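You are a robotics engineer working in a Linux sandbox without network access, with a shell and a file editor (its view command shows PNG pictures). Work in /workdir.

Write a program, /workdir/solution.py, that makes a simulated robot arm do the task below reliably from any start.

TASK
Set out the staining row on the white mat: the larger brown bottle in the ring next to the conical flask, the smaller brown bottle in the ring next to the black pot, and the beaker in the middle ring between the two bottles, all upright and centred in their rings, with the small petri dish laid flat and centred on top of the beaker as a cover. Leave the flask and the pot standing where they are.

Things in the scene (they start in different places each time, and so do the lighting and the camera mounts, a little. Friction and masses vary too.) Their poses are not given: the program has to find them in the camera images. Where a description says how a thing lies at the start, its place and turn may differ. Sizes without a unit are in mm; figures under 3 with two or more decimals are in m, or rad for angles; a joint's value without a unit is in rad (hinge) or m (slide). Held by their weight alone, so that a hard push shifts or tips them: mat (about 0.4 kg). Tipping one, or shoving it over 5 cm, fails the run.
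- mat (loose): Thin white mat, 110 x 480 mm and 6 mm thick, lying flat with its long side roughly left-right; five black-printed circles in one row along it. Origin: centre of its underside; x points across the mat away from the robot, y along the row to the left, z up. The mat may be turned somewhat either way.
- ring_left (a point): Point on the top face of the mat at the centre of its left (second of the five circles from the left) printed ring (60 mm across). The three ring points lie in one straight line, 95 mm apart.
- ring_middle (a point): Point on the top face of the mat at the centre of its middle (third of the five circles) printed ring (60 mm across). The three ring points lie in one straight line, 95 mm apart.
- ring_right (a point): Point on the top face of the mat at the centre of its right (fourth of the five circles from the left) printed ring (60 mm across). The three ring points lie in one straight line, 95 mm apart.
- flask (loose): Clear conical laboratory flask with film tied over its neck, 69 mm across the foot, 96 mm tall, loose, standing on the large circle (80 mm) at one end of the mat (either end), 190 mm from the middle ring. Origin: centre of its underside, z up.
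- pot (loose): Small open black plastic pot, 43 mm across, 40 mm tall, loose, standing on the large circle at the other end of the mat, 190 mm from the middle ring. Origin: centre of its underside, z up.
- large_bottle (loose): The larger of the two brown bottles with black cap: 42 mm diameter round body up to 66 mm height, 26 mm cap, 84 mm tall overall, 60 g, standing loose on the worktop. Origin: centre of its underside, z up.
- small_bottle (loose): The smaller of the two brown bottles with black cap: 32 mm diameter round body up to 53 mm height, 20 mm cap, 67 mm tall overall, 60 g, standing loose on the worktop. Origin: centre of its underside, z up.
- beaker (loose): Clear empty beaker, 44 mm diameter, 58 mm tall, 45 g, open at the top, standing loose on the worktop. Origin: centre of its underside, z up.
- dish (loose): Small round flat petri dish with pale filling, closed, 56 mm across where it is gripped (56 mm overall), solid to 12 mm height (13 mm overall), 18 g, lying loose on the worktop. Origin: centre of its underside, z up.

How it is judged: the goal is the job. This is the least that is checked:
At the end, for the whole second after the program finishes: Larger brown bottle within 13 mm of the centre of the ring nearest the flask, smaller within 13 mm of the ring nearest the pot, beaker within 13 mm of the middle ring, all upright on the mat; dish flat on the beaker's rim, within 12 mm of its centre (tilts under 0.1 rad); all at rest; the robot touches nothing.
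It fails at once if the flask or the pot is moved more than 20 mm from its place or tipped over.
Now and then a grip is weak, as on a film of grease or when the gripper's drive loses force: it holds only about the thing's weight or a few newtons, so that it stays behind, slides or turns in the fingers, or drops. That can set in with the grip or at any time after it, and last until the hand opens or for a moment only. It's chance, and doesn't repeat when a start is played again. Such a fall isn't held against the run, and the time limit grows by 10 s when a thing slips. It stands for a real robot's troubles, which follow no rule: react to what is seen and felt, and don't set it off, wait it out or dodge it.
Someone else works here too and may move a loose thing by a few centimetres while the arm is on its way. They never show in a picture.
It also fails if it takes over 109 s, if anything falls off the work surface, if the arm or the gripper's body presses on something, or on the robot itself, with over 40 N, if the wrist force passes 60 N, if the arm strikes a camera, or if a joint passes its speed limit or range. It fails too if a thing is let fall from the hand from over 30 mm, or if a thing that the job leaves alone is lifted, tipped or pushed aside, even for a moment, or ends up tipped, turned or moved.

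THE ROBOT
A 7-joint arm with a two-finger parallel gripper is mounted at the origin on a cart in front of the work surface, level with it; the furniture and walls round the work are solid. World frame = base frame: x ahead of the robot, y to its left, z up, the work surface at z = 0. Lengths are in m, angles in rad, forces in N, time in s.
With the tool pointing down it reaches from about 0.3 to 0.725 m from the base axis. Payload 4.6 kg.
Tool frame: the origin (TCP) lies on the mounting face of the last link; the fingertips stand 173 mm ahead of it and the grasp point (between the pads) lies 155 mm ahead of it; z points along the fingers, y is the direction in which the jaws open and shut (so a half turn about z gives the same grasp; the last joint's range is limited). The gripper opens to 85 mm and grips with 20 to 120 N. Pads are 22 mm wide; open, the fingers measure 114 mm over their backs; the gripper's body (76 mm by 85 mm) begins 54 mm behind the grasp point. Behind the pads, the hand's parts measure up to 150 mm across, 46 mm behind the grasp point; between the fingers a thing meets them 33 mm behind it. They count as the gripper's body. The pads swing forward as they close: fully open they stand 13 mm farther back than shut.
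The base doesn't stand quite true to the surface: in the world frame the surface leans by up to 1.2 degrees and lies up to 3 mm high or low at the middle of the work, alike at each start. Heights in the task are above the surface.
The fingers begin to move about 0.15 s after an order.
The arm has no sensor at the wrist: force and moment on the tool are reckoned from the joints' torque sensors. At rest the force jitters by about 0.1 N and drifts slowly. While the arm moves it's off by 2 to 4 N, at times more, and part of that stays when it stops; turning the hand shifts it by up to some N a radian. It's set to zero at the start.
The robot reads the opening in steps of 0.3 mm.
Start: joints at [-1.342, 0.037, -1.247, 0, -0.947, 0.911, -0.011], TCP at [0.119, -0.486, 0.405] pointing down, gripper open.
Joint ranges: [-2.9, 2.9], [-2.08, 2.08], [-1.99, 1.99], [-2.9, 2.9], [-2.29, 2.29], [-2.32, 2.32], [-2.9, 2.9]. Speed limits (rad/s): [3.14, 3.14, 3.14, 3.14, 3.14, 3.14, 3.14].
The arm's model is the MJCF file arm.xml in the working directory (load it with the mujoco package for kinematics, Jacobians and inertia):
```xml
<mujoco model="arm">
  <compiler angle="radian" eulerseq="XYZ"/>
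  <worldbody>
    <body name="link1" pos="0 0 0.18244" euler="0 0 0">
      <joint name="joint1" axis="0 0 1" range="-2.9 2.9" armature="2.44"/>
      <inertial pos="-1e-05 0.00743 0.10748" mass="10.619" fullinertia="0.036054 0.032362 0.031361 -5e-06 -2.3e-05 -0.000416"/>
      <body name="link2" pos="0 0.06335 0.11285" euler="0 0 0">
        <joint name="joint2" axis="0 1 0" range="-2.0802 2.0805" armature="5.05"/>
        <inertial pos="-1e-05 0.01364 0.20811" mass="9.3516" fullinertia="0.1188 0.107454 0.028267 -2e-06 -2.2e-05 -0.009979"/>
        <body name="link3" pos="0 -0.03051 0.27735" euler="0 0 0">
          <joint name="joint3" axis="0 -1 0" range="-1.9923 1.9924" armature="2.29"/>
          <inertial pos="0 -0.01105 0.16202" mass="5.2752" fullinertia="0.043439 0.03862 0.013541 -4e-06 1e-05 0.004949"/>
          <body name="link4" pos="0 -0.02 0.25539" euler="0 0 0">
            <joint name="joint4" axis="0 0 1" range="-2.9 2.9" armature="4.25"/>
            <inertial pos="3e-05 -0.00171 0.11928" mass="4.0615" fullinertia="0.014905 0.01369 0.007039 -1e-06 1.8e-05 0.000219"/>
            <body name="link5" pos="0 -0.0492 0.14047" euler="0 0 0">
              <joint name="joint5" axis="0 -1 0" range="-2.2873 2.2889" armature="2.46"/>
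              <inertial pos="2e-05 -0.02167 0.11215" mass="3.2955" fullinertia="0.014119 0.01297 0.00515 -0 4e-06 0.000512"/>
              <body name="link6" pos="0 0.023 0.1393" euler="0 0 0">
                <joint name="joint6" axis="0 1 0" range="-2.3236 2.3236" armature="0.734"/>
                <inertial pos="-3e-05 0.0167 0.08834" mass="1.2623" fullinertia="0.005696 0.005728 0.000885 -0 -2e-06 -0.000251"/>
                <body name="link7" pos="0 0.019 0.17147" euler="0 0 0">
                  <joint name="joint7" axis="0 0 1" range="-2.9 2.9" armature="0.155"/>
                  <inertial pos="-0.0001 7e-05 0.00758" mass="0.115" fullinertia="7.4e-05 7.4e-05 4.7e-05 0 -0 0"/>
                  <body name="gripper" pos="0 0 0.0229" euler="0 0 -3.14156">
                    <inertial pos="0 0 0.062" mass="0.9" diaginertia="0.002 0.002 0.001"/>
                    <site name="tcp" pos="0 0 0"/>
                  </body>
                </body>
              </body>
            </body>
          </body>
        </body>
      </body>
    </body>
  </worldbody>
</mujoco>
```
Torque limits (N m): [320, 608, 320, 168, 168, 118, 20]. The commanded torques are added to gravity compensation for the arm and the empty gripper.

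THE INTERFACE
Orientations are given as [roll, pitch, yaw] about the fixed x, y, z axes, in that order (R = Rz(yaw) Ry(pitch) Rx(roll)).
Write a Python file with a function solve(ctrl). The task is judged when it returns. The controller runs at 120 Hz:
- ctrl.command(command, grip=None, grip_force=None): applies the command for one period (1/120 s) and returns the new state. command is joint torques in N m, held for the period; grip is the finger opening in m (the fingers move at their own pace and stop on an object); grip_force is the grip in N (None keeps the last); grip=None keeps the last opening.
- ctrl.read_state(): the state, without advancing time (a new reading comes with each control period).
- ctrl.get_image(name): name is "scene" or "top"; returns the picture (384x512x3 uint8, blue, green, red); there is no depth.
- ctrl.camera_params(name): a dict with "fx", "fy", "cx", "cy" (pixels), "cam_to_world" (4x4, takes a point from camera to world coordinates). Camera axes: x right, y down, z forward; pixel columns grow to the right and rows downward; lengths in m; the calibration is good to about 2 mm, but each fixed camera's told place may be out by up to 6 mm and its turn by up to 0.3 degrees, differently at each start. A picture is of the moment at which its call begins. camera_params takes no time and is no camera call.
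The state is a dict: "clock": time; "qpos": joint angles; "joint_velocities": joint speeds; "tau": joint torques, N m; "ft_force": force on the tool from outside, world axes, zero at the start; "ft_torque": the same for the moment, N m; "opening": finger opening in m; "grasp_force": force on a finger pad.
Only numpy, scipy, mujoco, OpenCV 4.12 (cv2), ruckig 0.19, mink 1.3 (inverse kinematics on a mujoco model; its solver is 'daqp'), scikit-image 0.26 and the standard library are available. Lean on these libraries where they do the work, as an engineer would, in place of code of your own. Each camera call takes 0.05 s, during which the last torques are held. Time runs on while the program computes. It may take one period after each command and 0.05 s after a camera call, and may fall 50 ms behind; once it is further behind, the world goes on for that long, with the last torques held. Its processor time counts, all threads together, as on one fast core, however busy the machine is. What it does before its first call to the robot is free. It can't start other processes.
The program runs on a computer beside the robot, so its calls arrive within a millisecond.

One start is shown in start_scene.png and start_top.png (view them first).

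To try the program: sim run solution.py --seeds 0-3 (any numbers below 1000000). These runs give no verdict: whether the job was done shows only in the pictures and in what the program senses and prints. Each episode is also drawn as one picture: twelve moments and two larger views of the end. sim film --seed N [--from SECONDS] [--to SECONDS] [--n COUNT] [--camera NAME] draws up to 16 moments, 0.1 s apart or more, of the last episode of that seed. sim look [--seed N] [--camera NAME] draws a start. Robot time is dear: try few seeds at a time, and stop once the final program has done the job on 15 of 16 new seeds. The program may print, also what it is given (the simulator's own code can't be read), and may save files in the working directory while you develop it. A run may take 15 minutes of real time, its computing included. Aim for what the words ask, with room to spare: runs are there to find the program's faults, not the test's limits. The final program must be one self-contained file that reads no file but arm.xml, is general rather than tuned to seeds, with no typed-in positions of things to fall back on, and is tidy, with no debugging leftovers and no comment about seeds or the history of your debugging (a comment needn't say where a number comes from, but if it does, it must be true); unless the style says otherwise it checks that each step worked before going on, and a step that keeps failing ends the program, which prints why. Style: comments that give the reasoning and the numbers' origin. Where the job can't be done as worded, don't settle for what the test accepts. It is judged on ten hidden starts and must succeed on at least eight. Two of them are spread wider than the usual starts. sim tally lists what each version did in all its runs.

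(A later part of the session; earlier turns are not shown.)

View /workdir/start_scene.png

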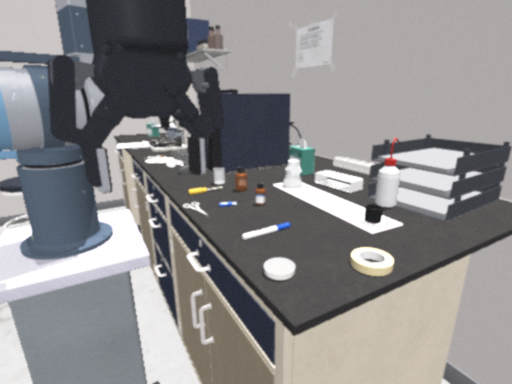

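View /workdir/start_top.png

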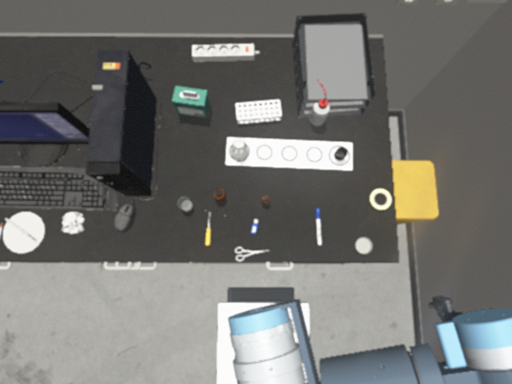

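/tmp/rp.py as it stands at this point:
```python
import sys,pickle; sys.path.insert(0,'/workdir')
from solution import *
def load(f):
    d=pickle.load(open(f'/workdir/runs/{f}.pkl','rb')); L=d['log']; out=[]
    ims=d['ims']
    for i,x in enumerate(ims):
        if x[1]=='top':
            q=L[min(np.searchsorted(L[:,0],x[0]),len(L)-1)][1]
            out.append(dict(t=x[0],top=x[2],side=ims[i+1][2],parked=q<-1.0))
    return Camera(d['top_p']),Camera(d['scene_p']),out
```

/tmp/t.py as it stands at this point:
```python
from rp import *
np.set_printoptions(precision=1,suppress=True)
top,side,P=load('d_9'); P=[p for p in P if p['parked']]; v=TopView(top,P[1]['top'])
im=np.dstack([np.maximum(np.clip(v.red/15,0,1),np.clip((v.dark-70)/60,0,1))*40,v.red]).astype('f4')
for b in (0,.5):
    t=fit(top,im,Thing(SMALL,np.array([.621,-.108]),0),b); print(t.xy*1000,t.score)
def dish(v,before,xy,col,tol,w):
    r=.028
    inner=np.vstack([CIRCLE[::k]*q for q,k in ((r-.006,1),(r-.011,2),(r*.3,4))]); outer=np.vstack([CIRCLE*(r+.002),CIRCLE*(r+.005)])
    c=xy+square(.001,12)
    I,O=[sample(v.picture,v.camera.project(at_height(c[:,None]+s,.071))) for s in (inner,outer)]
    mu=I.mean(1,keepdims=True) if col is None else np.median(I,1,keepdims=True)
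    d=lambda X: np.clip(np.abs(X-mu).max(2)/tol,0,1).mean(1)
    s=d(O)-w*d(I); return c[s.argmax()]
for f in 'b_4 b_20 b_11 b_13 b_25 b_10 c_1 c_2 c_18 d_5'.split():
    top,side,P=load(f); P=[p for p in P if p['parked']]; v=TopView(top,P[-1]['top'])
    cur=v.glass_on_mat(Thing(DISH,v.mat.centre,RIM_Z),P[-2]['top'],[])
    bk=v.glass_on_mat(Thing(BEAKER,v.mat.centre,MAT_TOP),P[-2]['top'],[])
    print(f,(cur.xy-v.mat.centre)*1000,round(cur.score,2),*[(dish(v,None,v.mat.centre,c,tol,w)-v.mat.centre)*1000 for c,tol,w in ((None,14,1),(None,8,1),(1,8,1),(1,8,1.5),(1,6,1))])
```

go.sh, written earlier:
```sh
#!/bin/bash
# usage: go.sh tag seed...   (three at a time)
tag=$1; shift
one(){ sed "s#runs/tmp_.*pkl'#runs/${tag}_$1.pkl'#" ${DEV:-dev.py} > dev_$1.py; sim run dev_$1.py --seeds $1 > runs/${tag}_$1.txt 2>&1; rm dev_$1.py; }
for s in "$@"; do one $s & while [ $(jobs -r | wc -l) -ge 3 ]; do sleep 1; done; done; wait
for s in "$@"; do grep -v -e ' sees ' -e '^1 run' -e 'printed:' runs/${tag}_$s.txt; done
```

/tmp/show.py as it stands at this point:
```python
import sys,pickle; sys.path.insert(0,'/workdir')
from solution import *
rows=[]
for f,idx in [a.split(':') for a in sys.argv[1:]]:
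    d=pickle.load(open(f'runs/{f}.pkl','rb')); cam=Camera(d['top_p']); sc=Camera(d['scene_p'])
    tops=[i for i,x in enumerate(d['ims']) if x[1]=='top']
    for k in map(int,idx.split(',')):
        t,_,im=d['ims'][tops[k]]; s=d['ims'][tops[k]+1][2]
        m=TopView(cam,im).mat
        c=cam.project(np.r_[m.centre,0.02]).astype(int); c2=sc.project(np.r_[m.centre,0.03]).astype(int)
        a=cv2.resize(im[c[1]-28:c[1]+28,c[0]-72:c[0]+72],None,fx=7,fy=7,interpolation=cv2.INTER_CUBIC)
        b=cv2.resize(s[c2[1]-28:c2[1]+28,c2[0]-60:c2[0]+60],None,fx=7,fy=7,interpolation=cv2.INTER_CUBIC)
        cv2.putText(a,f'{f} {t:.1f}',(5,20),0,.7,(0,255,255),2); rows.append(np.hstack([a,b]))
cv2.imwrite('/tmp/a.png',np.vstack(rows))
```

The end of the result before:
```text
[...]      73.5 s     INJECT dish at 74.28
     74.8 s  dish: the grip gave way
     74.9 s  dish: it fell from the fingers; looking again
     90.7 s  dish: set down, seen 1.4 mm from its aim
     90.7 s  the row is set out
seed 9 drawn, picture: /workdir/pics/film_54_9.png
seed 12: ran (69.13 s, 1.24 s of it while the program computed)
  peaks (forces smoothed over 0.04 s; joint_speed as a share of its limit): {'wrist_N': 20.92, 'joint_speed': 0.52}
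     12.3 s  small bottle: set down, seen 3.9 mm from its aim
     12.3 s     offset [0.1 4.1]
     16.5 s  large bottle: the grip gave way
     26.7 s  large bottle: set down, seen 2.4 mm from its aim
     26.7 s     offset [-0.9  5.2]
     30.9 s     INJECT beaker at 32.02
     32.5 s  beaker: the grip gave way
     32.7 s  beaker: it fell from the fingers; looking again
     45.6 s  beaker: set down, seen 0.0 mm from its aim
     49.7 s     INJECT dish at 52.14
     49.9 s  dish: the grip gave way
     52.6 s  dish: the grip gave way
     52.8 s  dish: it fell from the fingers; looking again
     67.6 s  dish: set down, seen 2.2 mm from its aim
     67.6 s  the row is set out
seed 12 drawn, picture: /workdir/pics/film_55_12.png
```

```bash
cd /workdir; grep -h sees runs/e_6.txt runs/e_8.txt runs/e_7.txt | sed 's/sees.*large bottle/large/' ; cat > /tmp/t.py <<'E'
from rp import *
rows=[]
for f,T in (('e_6',47),('e_6',57),('e_8',33),('e_8',48),('e_8',63),('e_7',33),('e_9',16),('e_9',30.5)):
    top,side,P=load(f); i=int(np.argmin([abs(p['t']-T) for p in P])); p=P[i]; m=TopView(top,p['top']).mat
    c=top.project(np.r_[m.centre-[.03,0],0.03]).astype(int); c2=side.project(np.r_[m.centre-[.05,0],0.04]).astype(int)
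    def crop(im,c,w=45): return cv2.resize(im[c[1]-26:c[1]+26,c[0]-w:c[0]+w],None,fx=5,fy=5,interpolation=cv2.INTER_CUBIC)
    rows.append(np.hstack([crop(p['top'],c),crop(p['side'],c2,60),crop(P[i+1]['side'],c2,60)]))
cv2.imwrite('/tmp/a.png',np.vstack(rows))
E
cd /tmp; python3 t.py
```

View /tmp/a.png

```text
      0.2 s  large [ 561.7 -316.7] z0 0.96; dish [ 549.3 -165. ] z0 0.98; beaker [384.4 341.2] z0 0.98
     11.9 s  large [ 561.7 -316.7] z0 0.96; dish [ 549.3 -165. ] z0 0.98; beaker [384.3 341.5] z0 0.98
     25.2 s  large [615.4 137.2] z6 0.93; dish [ 549.3 -165. ] z0 0.98; beaker [384.4 341.2] z0 0.98
     34.4 s  large [615.4 137.2] z6 0.93; dish [ 549.3 -165. ] z0 0.98; beaker [452.8 277.5] z0 0.98
     47.1 s  large [615.4 137.2] z6 0.93; dish [ 549.3 -165. ] z0 0.98; beaker [627.7  42.5] z6 0.00
     57.0 s  large [615.4 137.2] z6 0.93; dish [ 549.3 -165. ] z0 0.98; beaker [635.7  42.5] z6 0.00
     65.1 s  large [615.4 137.2] z6 0.93; dish [558.3 -67.8] z0 0.98; beaker [635.7  42.5] z6 0.00
     75.2 s  large [615.4 137.2] z6 0.93; dish [635.7  42.5] z64 0.00; beaker [635.7  42.5] z6 0.00
      0.1 s  large [501.7  -8.1] z0 0.96; dish [378.3 280.5] z0 0.98; beaker [447.5 140. ] z0 0.95
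     11.9 s  large [510.7   5.3] z0 0.95; dish [378.3 280.5] z0 0.98; beaker [447.2 140. ] z0 0.95
     23.4 s  large [674.1 143.1] z6 0.92; dish [378.3 280.5] z0 0.98; beaker [447.5 140. ] z0 0.95
     33.3 s  large [674.4 143.4] z6 0.92; dish [378.3 280.5] z0 0.98; beaker [674.8  25.7] z6 0.00
     38.5 s  large [674.4 143.4] z6 0.92; dish [378.3 280.5] z0 0.98; beaker [674.8  25.7] z6 0.00
     48.3 s  large [674.4 143.4] z6 0.92; dish [378.3 280.5] z0 0.98; beaker [673.6  57.5] z6 0.00
     53.5 s  large [674.4 143.4] z6 0.92; dish [378.3 280.5] z0 0.98; beaker [673.6  57.5] z6 0.00
     63.2 s  large [674.1 143.1] z6 0.92; dish [378.3 280.5] z0 0.98; beaker [674.7  49.4] z6 0.00
     71.2 s  large [674.4 143.4] z6 0.92; dish [378.3 280.8] z0 0.97; beaker [674.7  49.4] z6 0.00
     83.9 s  large [674.4 143.4] z6 0.92; dish [672.7  48.4] z64 0.00; beaker [674.7  49.4] z6 0.00
      0.1 s  large [461.3  -9. ] z0 0.96; dish [417.5 278. ] z0 0.97; beaker [ 404. -384.] z0 0.99
     12.0 s  large [461.3  -9. ] z0 0.96; dish [417.5 278. ] z0 0.97; beaker [ 404. -384.] z0 0.99
     23.4 s  large [664.8  18.1] z6 0.94; dish [417.5 278. ] z0 0.97; beaker [ 404. -384.] z0 0.99
     33.2 s  large [664.8  18.1] z6 0.94; dish [417.5 278. ] z0 0.97; beaker [544.   -4.2] z0 0.00
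     40.5 s  large [664.8  18.1] z6 0.93; dish [417.5 278. ] z0 0.97; beaker [544.   -4.2] z0 0.00
     47.6 s  large [664.8  18.1] z6 0.94; dish [417.5 278. ] z0 0.97; beaker [544.   -4.2] z0 0.00
     54.9 s  large [664.8  18.1] z6 0.94; dish [417.5 278. ] z0 0.97; beaker [546.   13.8] z0 0.00
     62.0 s  large [664.8  18.1] z6 0.93; dish [417.5 278. ] z0 0.97; beaker [546.   13.8] z0 0.00
```

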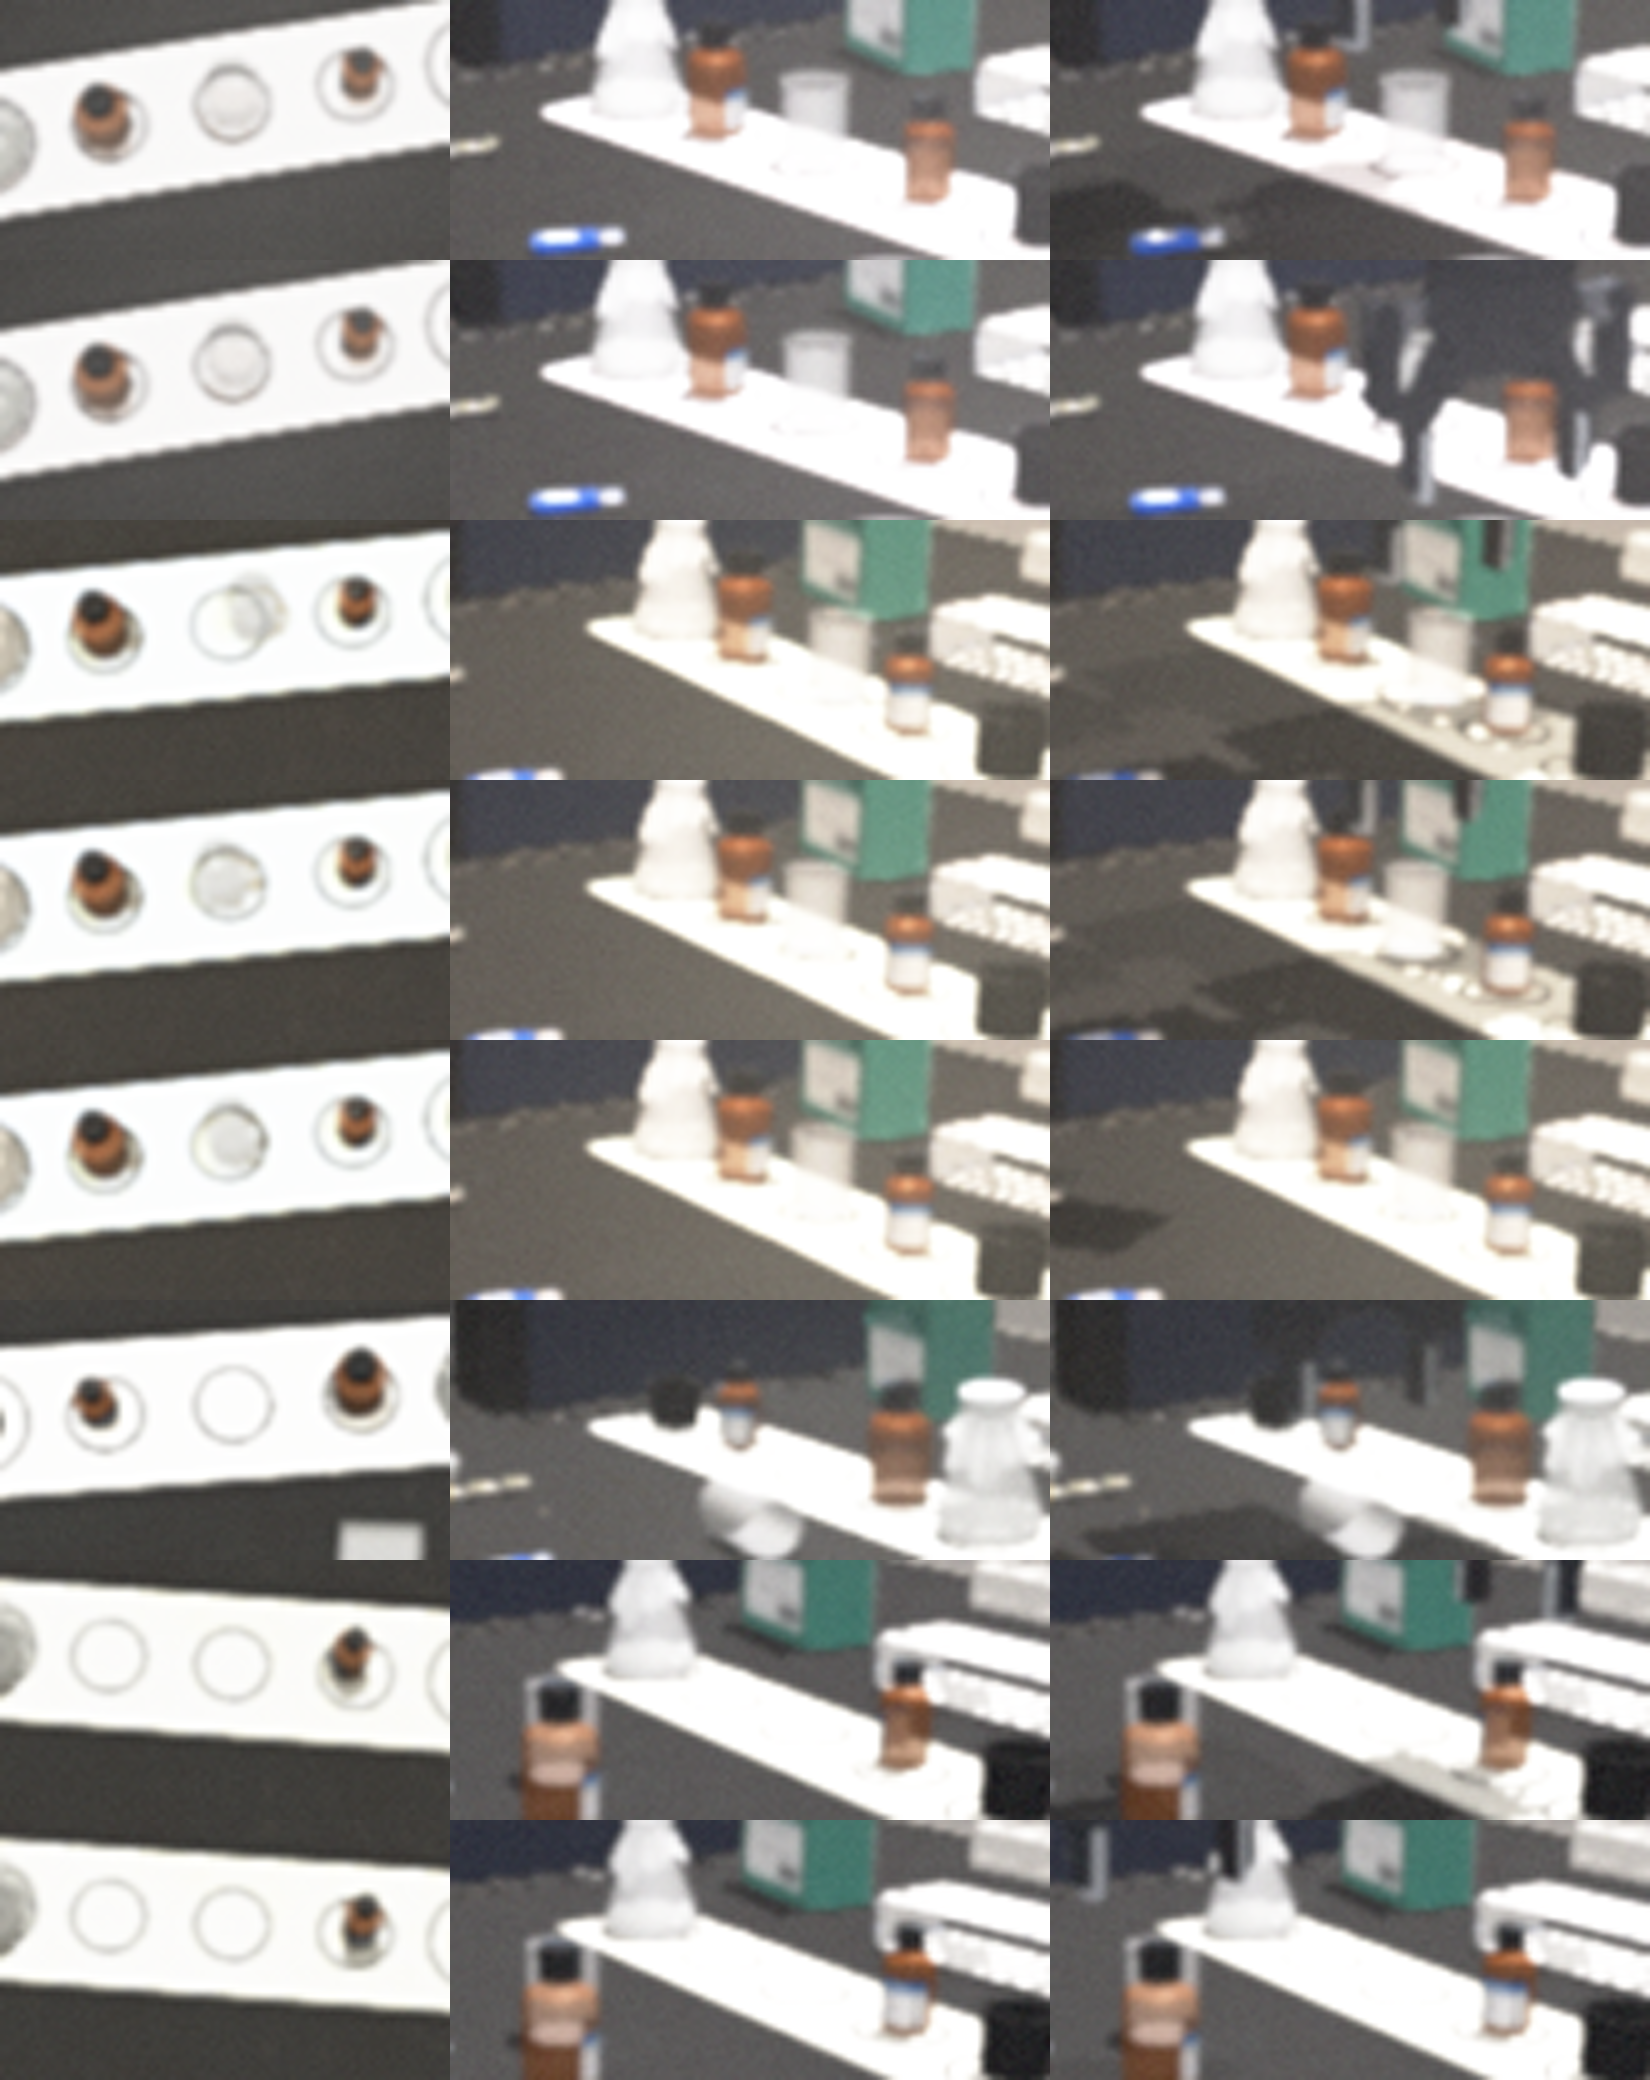

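```bash
cd /workdir; cat > /tmp/t.py <<'E'
from rp import *
np.set_printoptions(precision=0,suppress=True)
E=[]
for f in 'b_4 b_20 b_11 b_13 b_25 b_10 c_1 c_2 c_18 d_5 e_3 e_6 e_9 e_12'.split():
    top,side,P=load(f); P=[p for p in P if p['parked']]; prev=None
    for p in P[2:]:
        v=TopView(top,p['top'])
        if BEAKER in v.glass_on_bench(): prev=v
        elif prev is not None: break
    cur=v.glass_on_mat(Thing(BEAKER,v.mat.centre,MAT_TOP),prev.picture,[])
    d=(prev.picture-v.picture).mean(2)
    o=[cur]
    for im in (np.clip(d,0,25),np.clip(d,0,60),d,np.where(d>45,10,np.clip(d,0,45))):
        t=cur
        for sh in (square(.001,9),):
            sc=match(top,im.astype('f4'),t,at_height(sh,0),0.3); t=Thing(BEAKER,t.xy+sh[sc.argmax()],MAT_TOP,sc.max())
        o.append(t)
    print(f,*['%s %.2f |'%((t.xy-v.mat.centre)*1000,t.score) for t in o])
E
(cd /tmp; python3 t.py); ./go.sh f 100 101 102 103 104 105 106 107 108 | grep -v offset
```

```text
b_4 [-2. -1.] 1.21 | [-5. -2.] 0.89 | [-5. -2.] 0.87 | [-5. -2.] 0.87 | [-4. -2.] 0.84 |
b_20 [3. 3.] 1.23 | [-6.  1.] 0.44 | [12. -6.] 0.21 | [12. -6.] 0.17 | [-6.  1.] 0.67 |
b_11 [2. 2.] 1.15 | [-3.  3.] 0.43 | [-7. -7.] 0.23 | [-7. -7.] 0.27 | [-3.  4.] 0.63 |
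b_13 [-1.  2.] 1.19 | [-7.  1.] 0.78 | [-7.  1.] 0.74 | [-7.  1.] 0.74 | [-7.  1.] 0.74 |
b_25 [2. 0.] 1.25 | [-5.  0.] 0.47 | [-7.  0.] 0.36 | [-7.  0.] 0.36 | [ 0. -2.] 0.57 |
b_10 [-2. -2.] 1.39 | [-2.  6.] 0.69 | [-2.  7.] 0.52 | [-2.  7.] 0.52 | [-4.  4.] 0.67 |
c_1 [1. 2.] 1.25 | [-7.  6.] 0.63 | [-8.  9.] 0.64 | [-7. 10.] 0.64 | [-5.  3.] 0.62 |
c_2 [ 0. -1.] 1.11 | [-2. -1.] 0.40 | [9. 6.] 0.19 | [9. 8.] 0.18 | [-2. -3.] 0.57 |
c_18 [-1. -3.] 1.43 | [-3. -5.] 0.82 | [-4. -6.] 0.66 | [-4. -6.] 0.64 | [-3. -5.] 0.72 |
d_5 [-1. -2.] 1.22 | [-3. -2.] 0.87 | [-5. -1.] 0.82 | [-5. -1.] 0.81 | [-3. -1.] 0.82 |
e_3 [ 0. -2.] 1.49 | [-3. -3.] 0.87 | [-4. -2.] 0.78 | [-4. -2.] 0.78 | [-6. -3.] 0.75 |
e_6 [-8.  0.] 1.17 | [-4.  0.] 0.81 | [-4.  0.] 0.81 | [-4.  0.] 0.81 | [-4.  0.] 0.81 |
e_9 [-27.  16.] 0.93 | [-36.  12.] 0.62 | [-36.  12.] 0.68 | [-36.  12.] 0.66 | [-18.  14.] 0.68 |
e_12 [1. 2.] 1.21 | [-2.  3.] 0.83 | [-2.  4.] 0.74 | [-2.  4.] 0.74 | [-1.  4.] 0.77 |
seed 100: ran (65.07 s, 1.16 s of it while the program computed)
  peaks (forces smoothed over 0.04 s; joint_speed as a share of its limit): {'wrist_N': 22.6, 'joint_speed': 0.44}
     12.5 s  small bottle: set down, seen 10.9 mm from its aim
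     22.4 s  small bottle: set down, seen 1.9 mm from its aim
     27.6 s  large bottle: the grip gave way
     38.2 s  large bottle: set down, seen 1.6 mm from its aim
     48.4 s  beaker: set down, seen 0.0 mm from its aim
     50.6 s  dish: something may have been moved; looking again
     63.3 s  dish: set down, seen 2.2 mm from its aim
     63.3 s  the row is set out
seed 100 drawn, picture: /workdir/pics/film_58_100.png
seed 101: ran (53.24 s, 0.72 s of it while the program computed)
  peaks (forces smoothed over 0.04 s; joint_speed as a share of its limit): {'wrist_N': 26.87, 'joint_speed': 0.48}
     14.6 s  small bottle: set down, seen 1.0 mm from its aim
     28.5 s  large bottle: set down, seen 1.9 mm from its aim
     40.4 s  beaker: set down, seen 0.0 mm from its aim
     51.7 s  dish: set down, seen 1.0 mm from its aim
     51.7 s  the row is set out
seed 101 drawn, picture: /workdir/pics/film_57_101.png
seed 102: ran (67.08 s, 1.43 s of it while the program computed)
  peaks (forces smoothed over 0.04 s; joint_speed as a share of its limit): {'wrist_N': 26.91, 'joint_speed': 0.51}; upsets: ['large_bottle was moved 26 mm at 0.9 s']
      2.5 s  small bottle: something may have been moved; looking again
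     15.0 s  small bottle: set down, seen 5.6 mm from its aim
     25.4 s  small bottle: set down, seen 1.4 mm from its aim
     37.7 s  large bottle: set down, seen 0.8 mm from its aim
     44.1 s  beaker: the grip gave way
     53.9 s  beaker: set down, seen 0.0 mm from its aim
     65.2 s  dish: set down, seen 3.0 mm from its aim
     65.2 s  the row is set out
seed 102 drawn, picture: /workdir/pics/film_56_102.png
seed 103: ran (69.02 s, 2.38 s of it while the program computed)
  peaks (forces smoothed over 0.04 s; joint_speed as a share of its limit): {'wrist_N': 24.28, 'joint_speed': 0.48}; upsets: ['large_bottle was moved 18 mm at 2.0 s']
      3.5 s  small bottle: something may have been moved; looking again
     20.4 s  small bottle: set down, seen 9.7 mm from its aim
     30.7 s  small bottle: set down, seen 2.0 mm from its aim
     42.8 s  large bottle: set down, seen 1.7 mm from its aim
     54.2 s  beaker: set down, seen 0.0 mm from its aim
     67.3 s  dish: set down, seen 2.2 mm from its aim
     67.3 s  the row is set out
seed 103 drawn, picture: /workdir/pics/film_59_103.png
seed 104: ran (60.07 s, 2.33 s of it while the program computed)
  peaks (forces smoothed over 0.04 s; joint_speed as a share of its limit): {'wrist_N': 26.19, 'joint_speed': 0.5}
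     13.4 s  small bottle: set down, seen 13.5 mm from its aim
     23.5 s  small bottle: set down, seen 1.5 mm from its aim
     35.4 s  large bottle: set down, seen 1.3 mm from its aim
     47.6 s  beaker: set down, seen 0.0 mm from its aim
     58.5 s  dish: set down, seen 3.2 mm from its aim
     58.5 s  the row is set out
seed 104 drawn, picture: /workdir/pics/film_60_104.png
seed 105: ran (67.99 s, 2.24 s of it while the program computed)
  peaks (forces smoothed over 0.04 s; joint_speed as a share of its limit): {'wrist_N': 25.11, 'joint_speed': 0.48}; upsets: ['large_bottle was moved 29 mm at 2.0 s']
      3.7 s  small bottle: something may have been moved; looking again
     19.6 s  small bottle: set down, seen 4.6 mm from its aim
     29.9 s  small bottle: set down, seen 0.4 mm from its aim
     40.7 s  large bottle: set down, seen 1.1 mm from its aim
     53.2 s  beaker: set down, seen 0.0 mm from its aim
     57.5 s  dish: the grip gave way
     66.1 s  dish: set down, seen 2.2 mm from its aim
     66.1 s  the row is set out
seed 105 drawn, picture: /workdir/pics/film_61_105.png
seed 106: ran (53.48 s, 1.23 s of it while the program computed)
  peaks (forces smoothed over 0.04 s; joint_speed as a share of its limit): {'wrist_N': 23.81, 'joint_speed': 0.49}
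     12.7 s  small bottle: set down, seen 2.1 mm from its aim
     28.5 s  large bottle: set down, seen 3.0 mm from its aim
     39.6 s  beaker: set down, seen 0.0 mm from its aim
     51.9 s  dish: set down, seen 2.0 mm from its aim
     51.9 s  the row is set out
seed 106 drawn, picture: /workdir/pics/film_62_106.png
seed 107: ran (44.09 s, 1.02 s of it while the program computed)
  peaks (forces smoothed over 0.04 s; joint_speed as a share of its limit): {'wrist_N': 22.31, 'joint_speed': 0.52}
     14.3 s  small bottle: set down, seen 3.9 mm from its aim
     18.3 s  beaker: the grip gave way
     32.2 s  beaker: set down, seen 0.0 mm from its aim
     42.5 s  dish: set down, seen 1.0 mm from its aim
     42.5 s  NOT done as worded: the flask stands in the large bottle's ring, so the large bottle was left on the bench
seed 107 drawn, picture: /workdir/pics/film_63_107.png
seed 108: ran (50.88 s, 1.3 s of it while the program computed)
  peaks (forces smoothed over 0.04 s; joint_speed as a share of its limit): {'wrist_N': 23.68, 'joint_speed': 0.5}; upsets: ['large_bottle was moved 27 mm at 6.9 s']
     14.1 s  small bottle: set down, seen 9.2 mm from its aim
     24.7 s  small bottle: set down, seen 0.9 mm from its aim
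     38.2 s  beaker: set down, seen 0.0 mm from its aim
     49.2 s  dish: set down, seen 3.2 mm from its aim
     49.2 s  NOT done as worded: the flask stands in the large bottle's ring, so the large bottle was left on the bench
seed 108 drawn, picture: /workdir/pics/film_64_108.png
```

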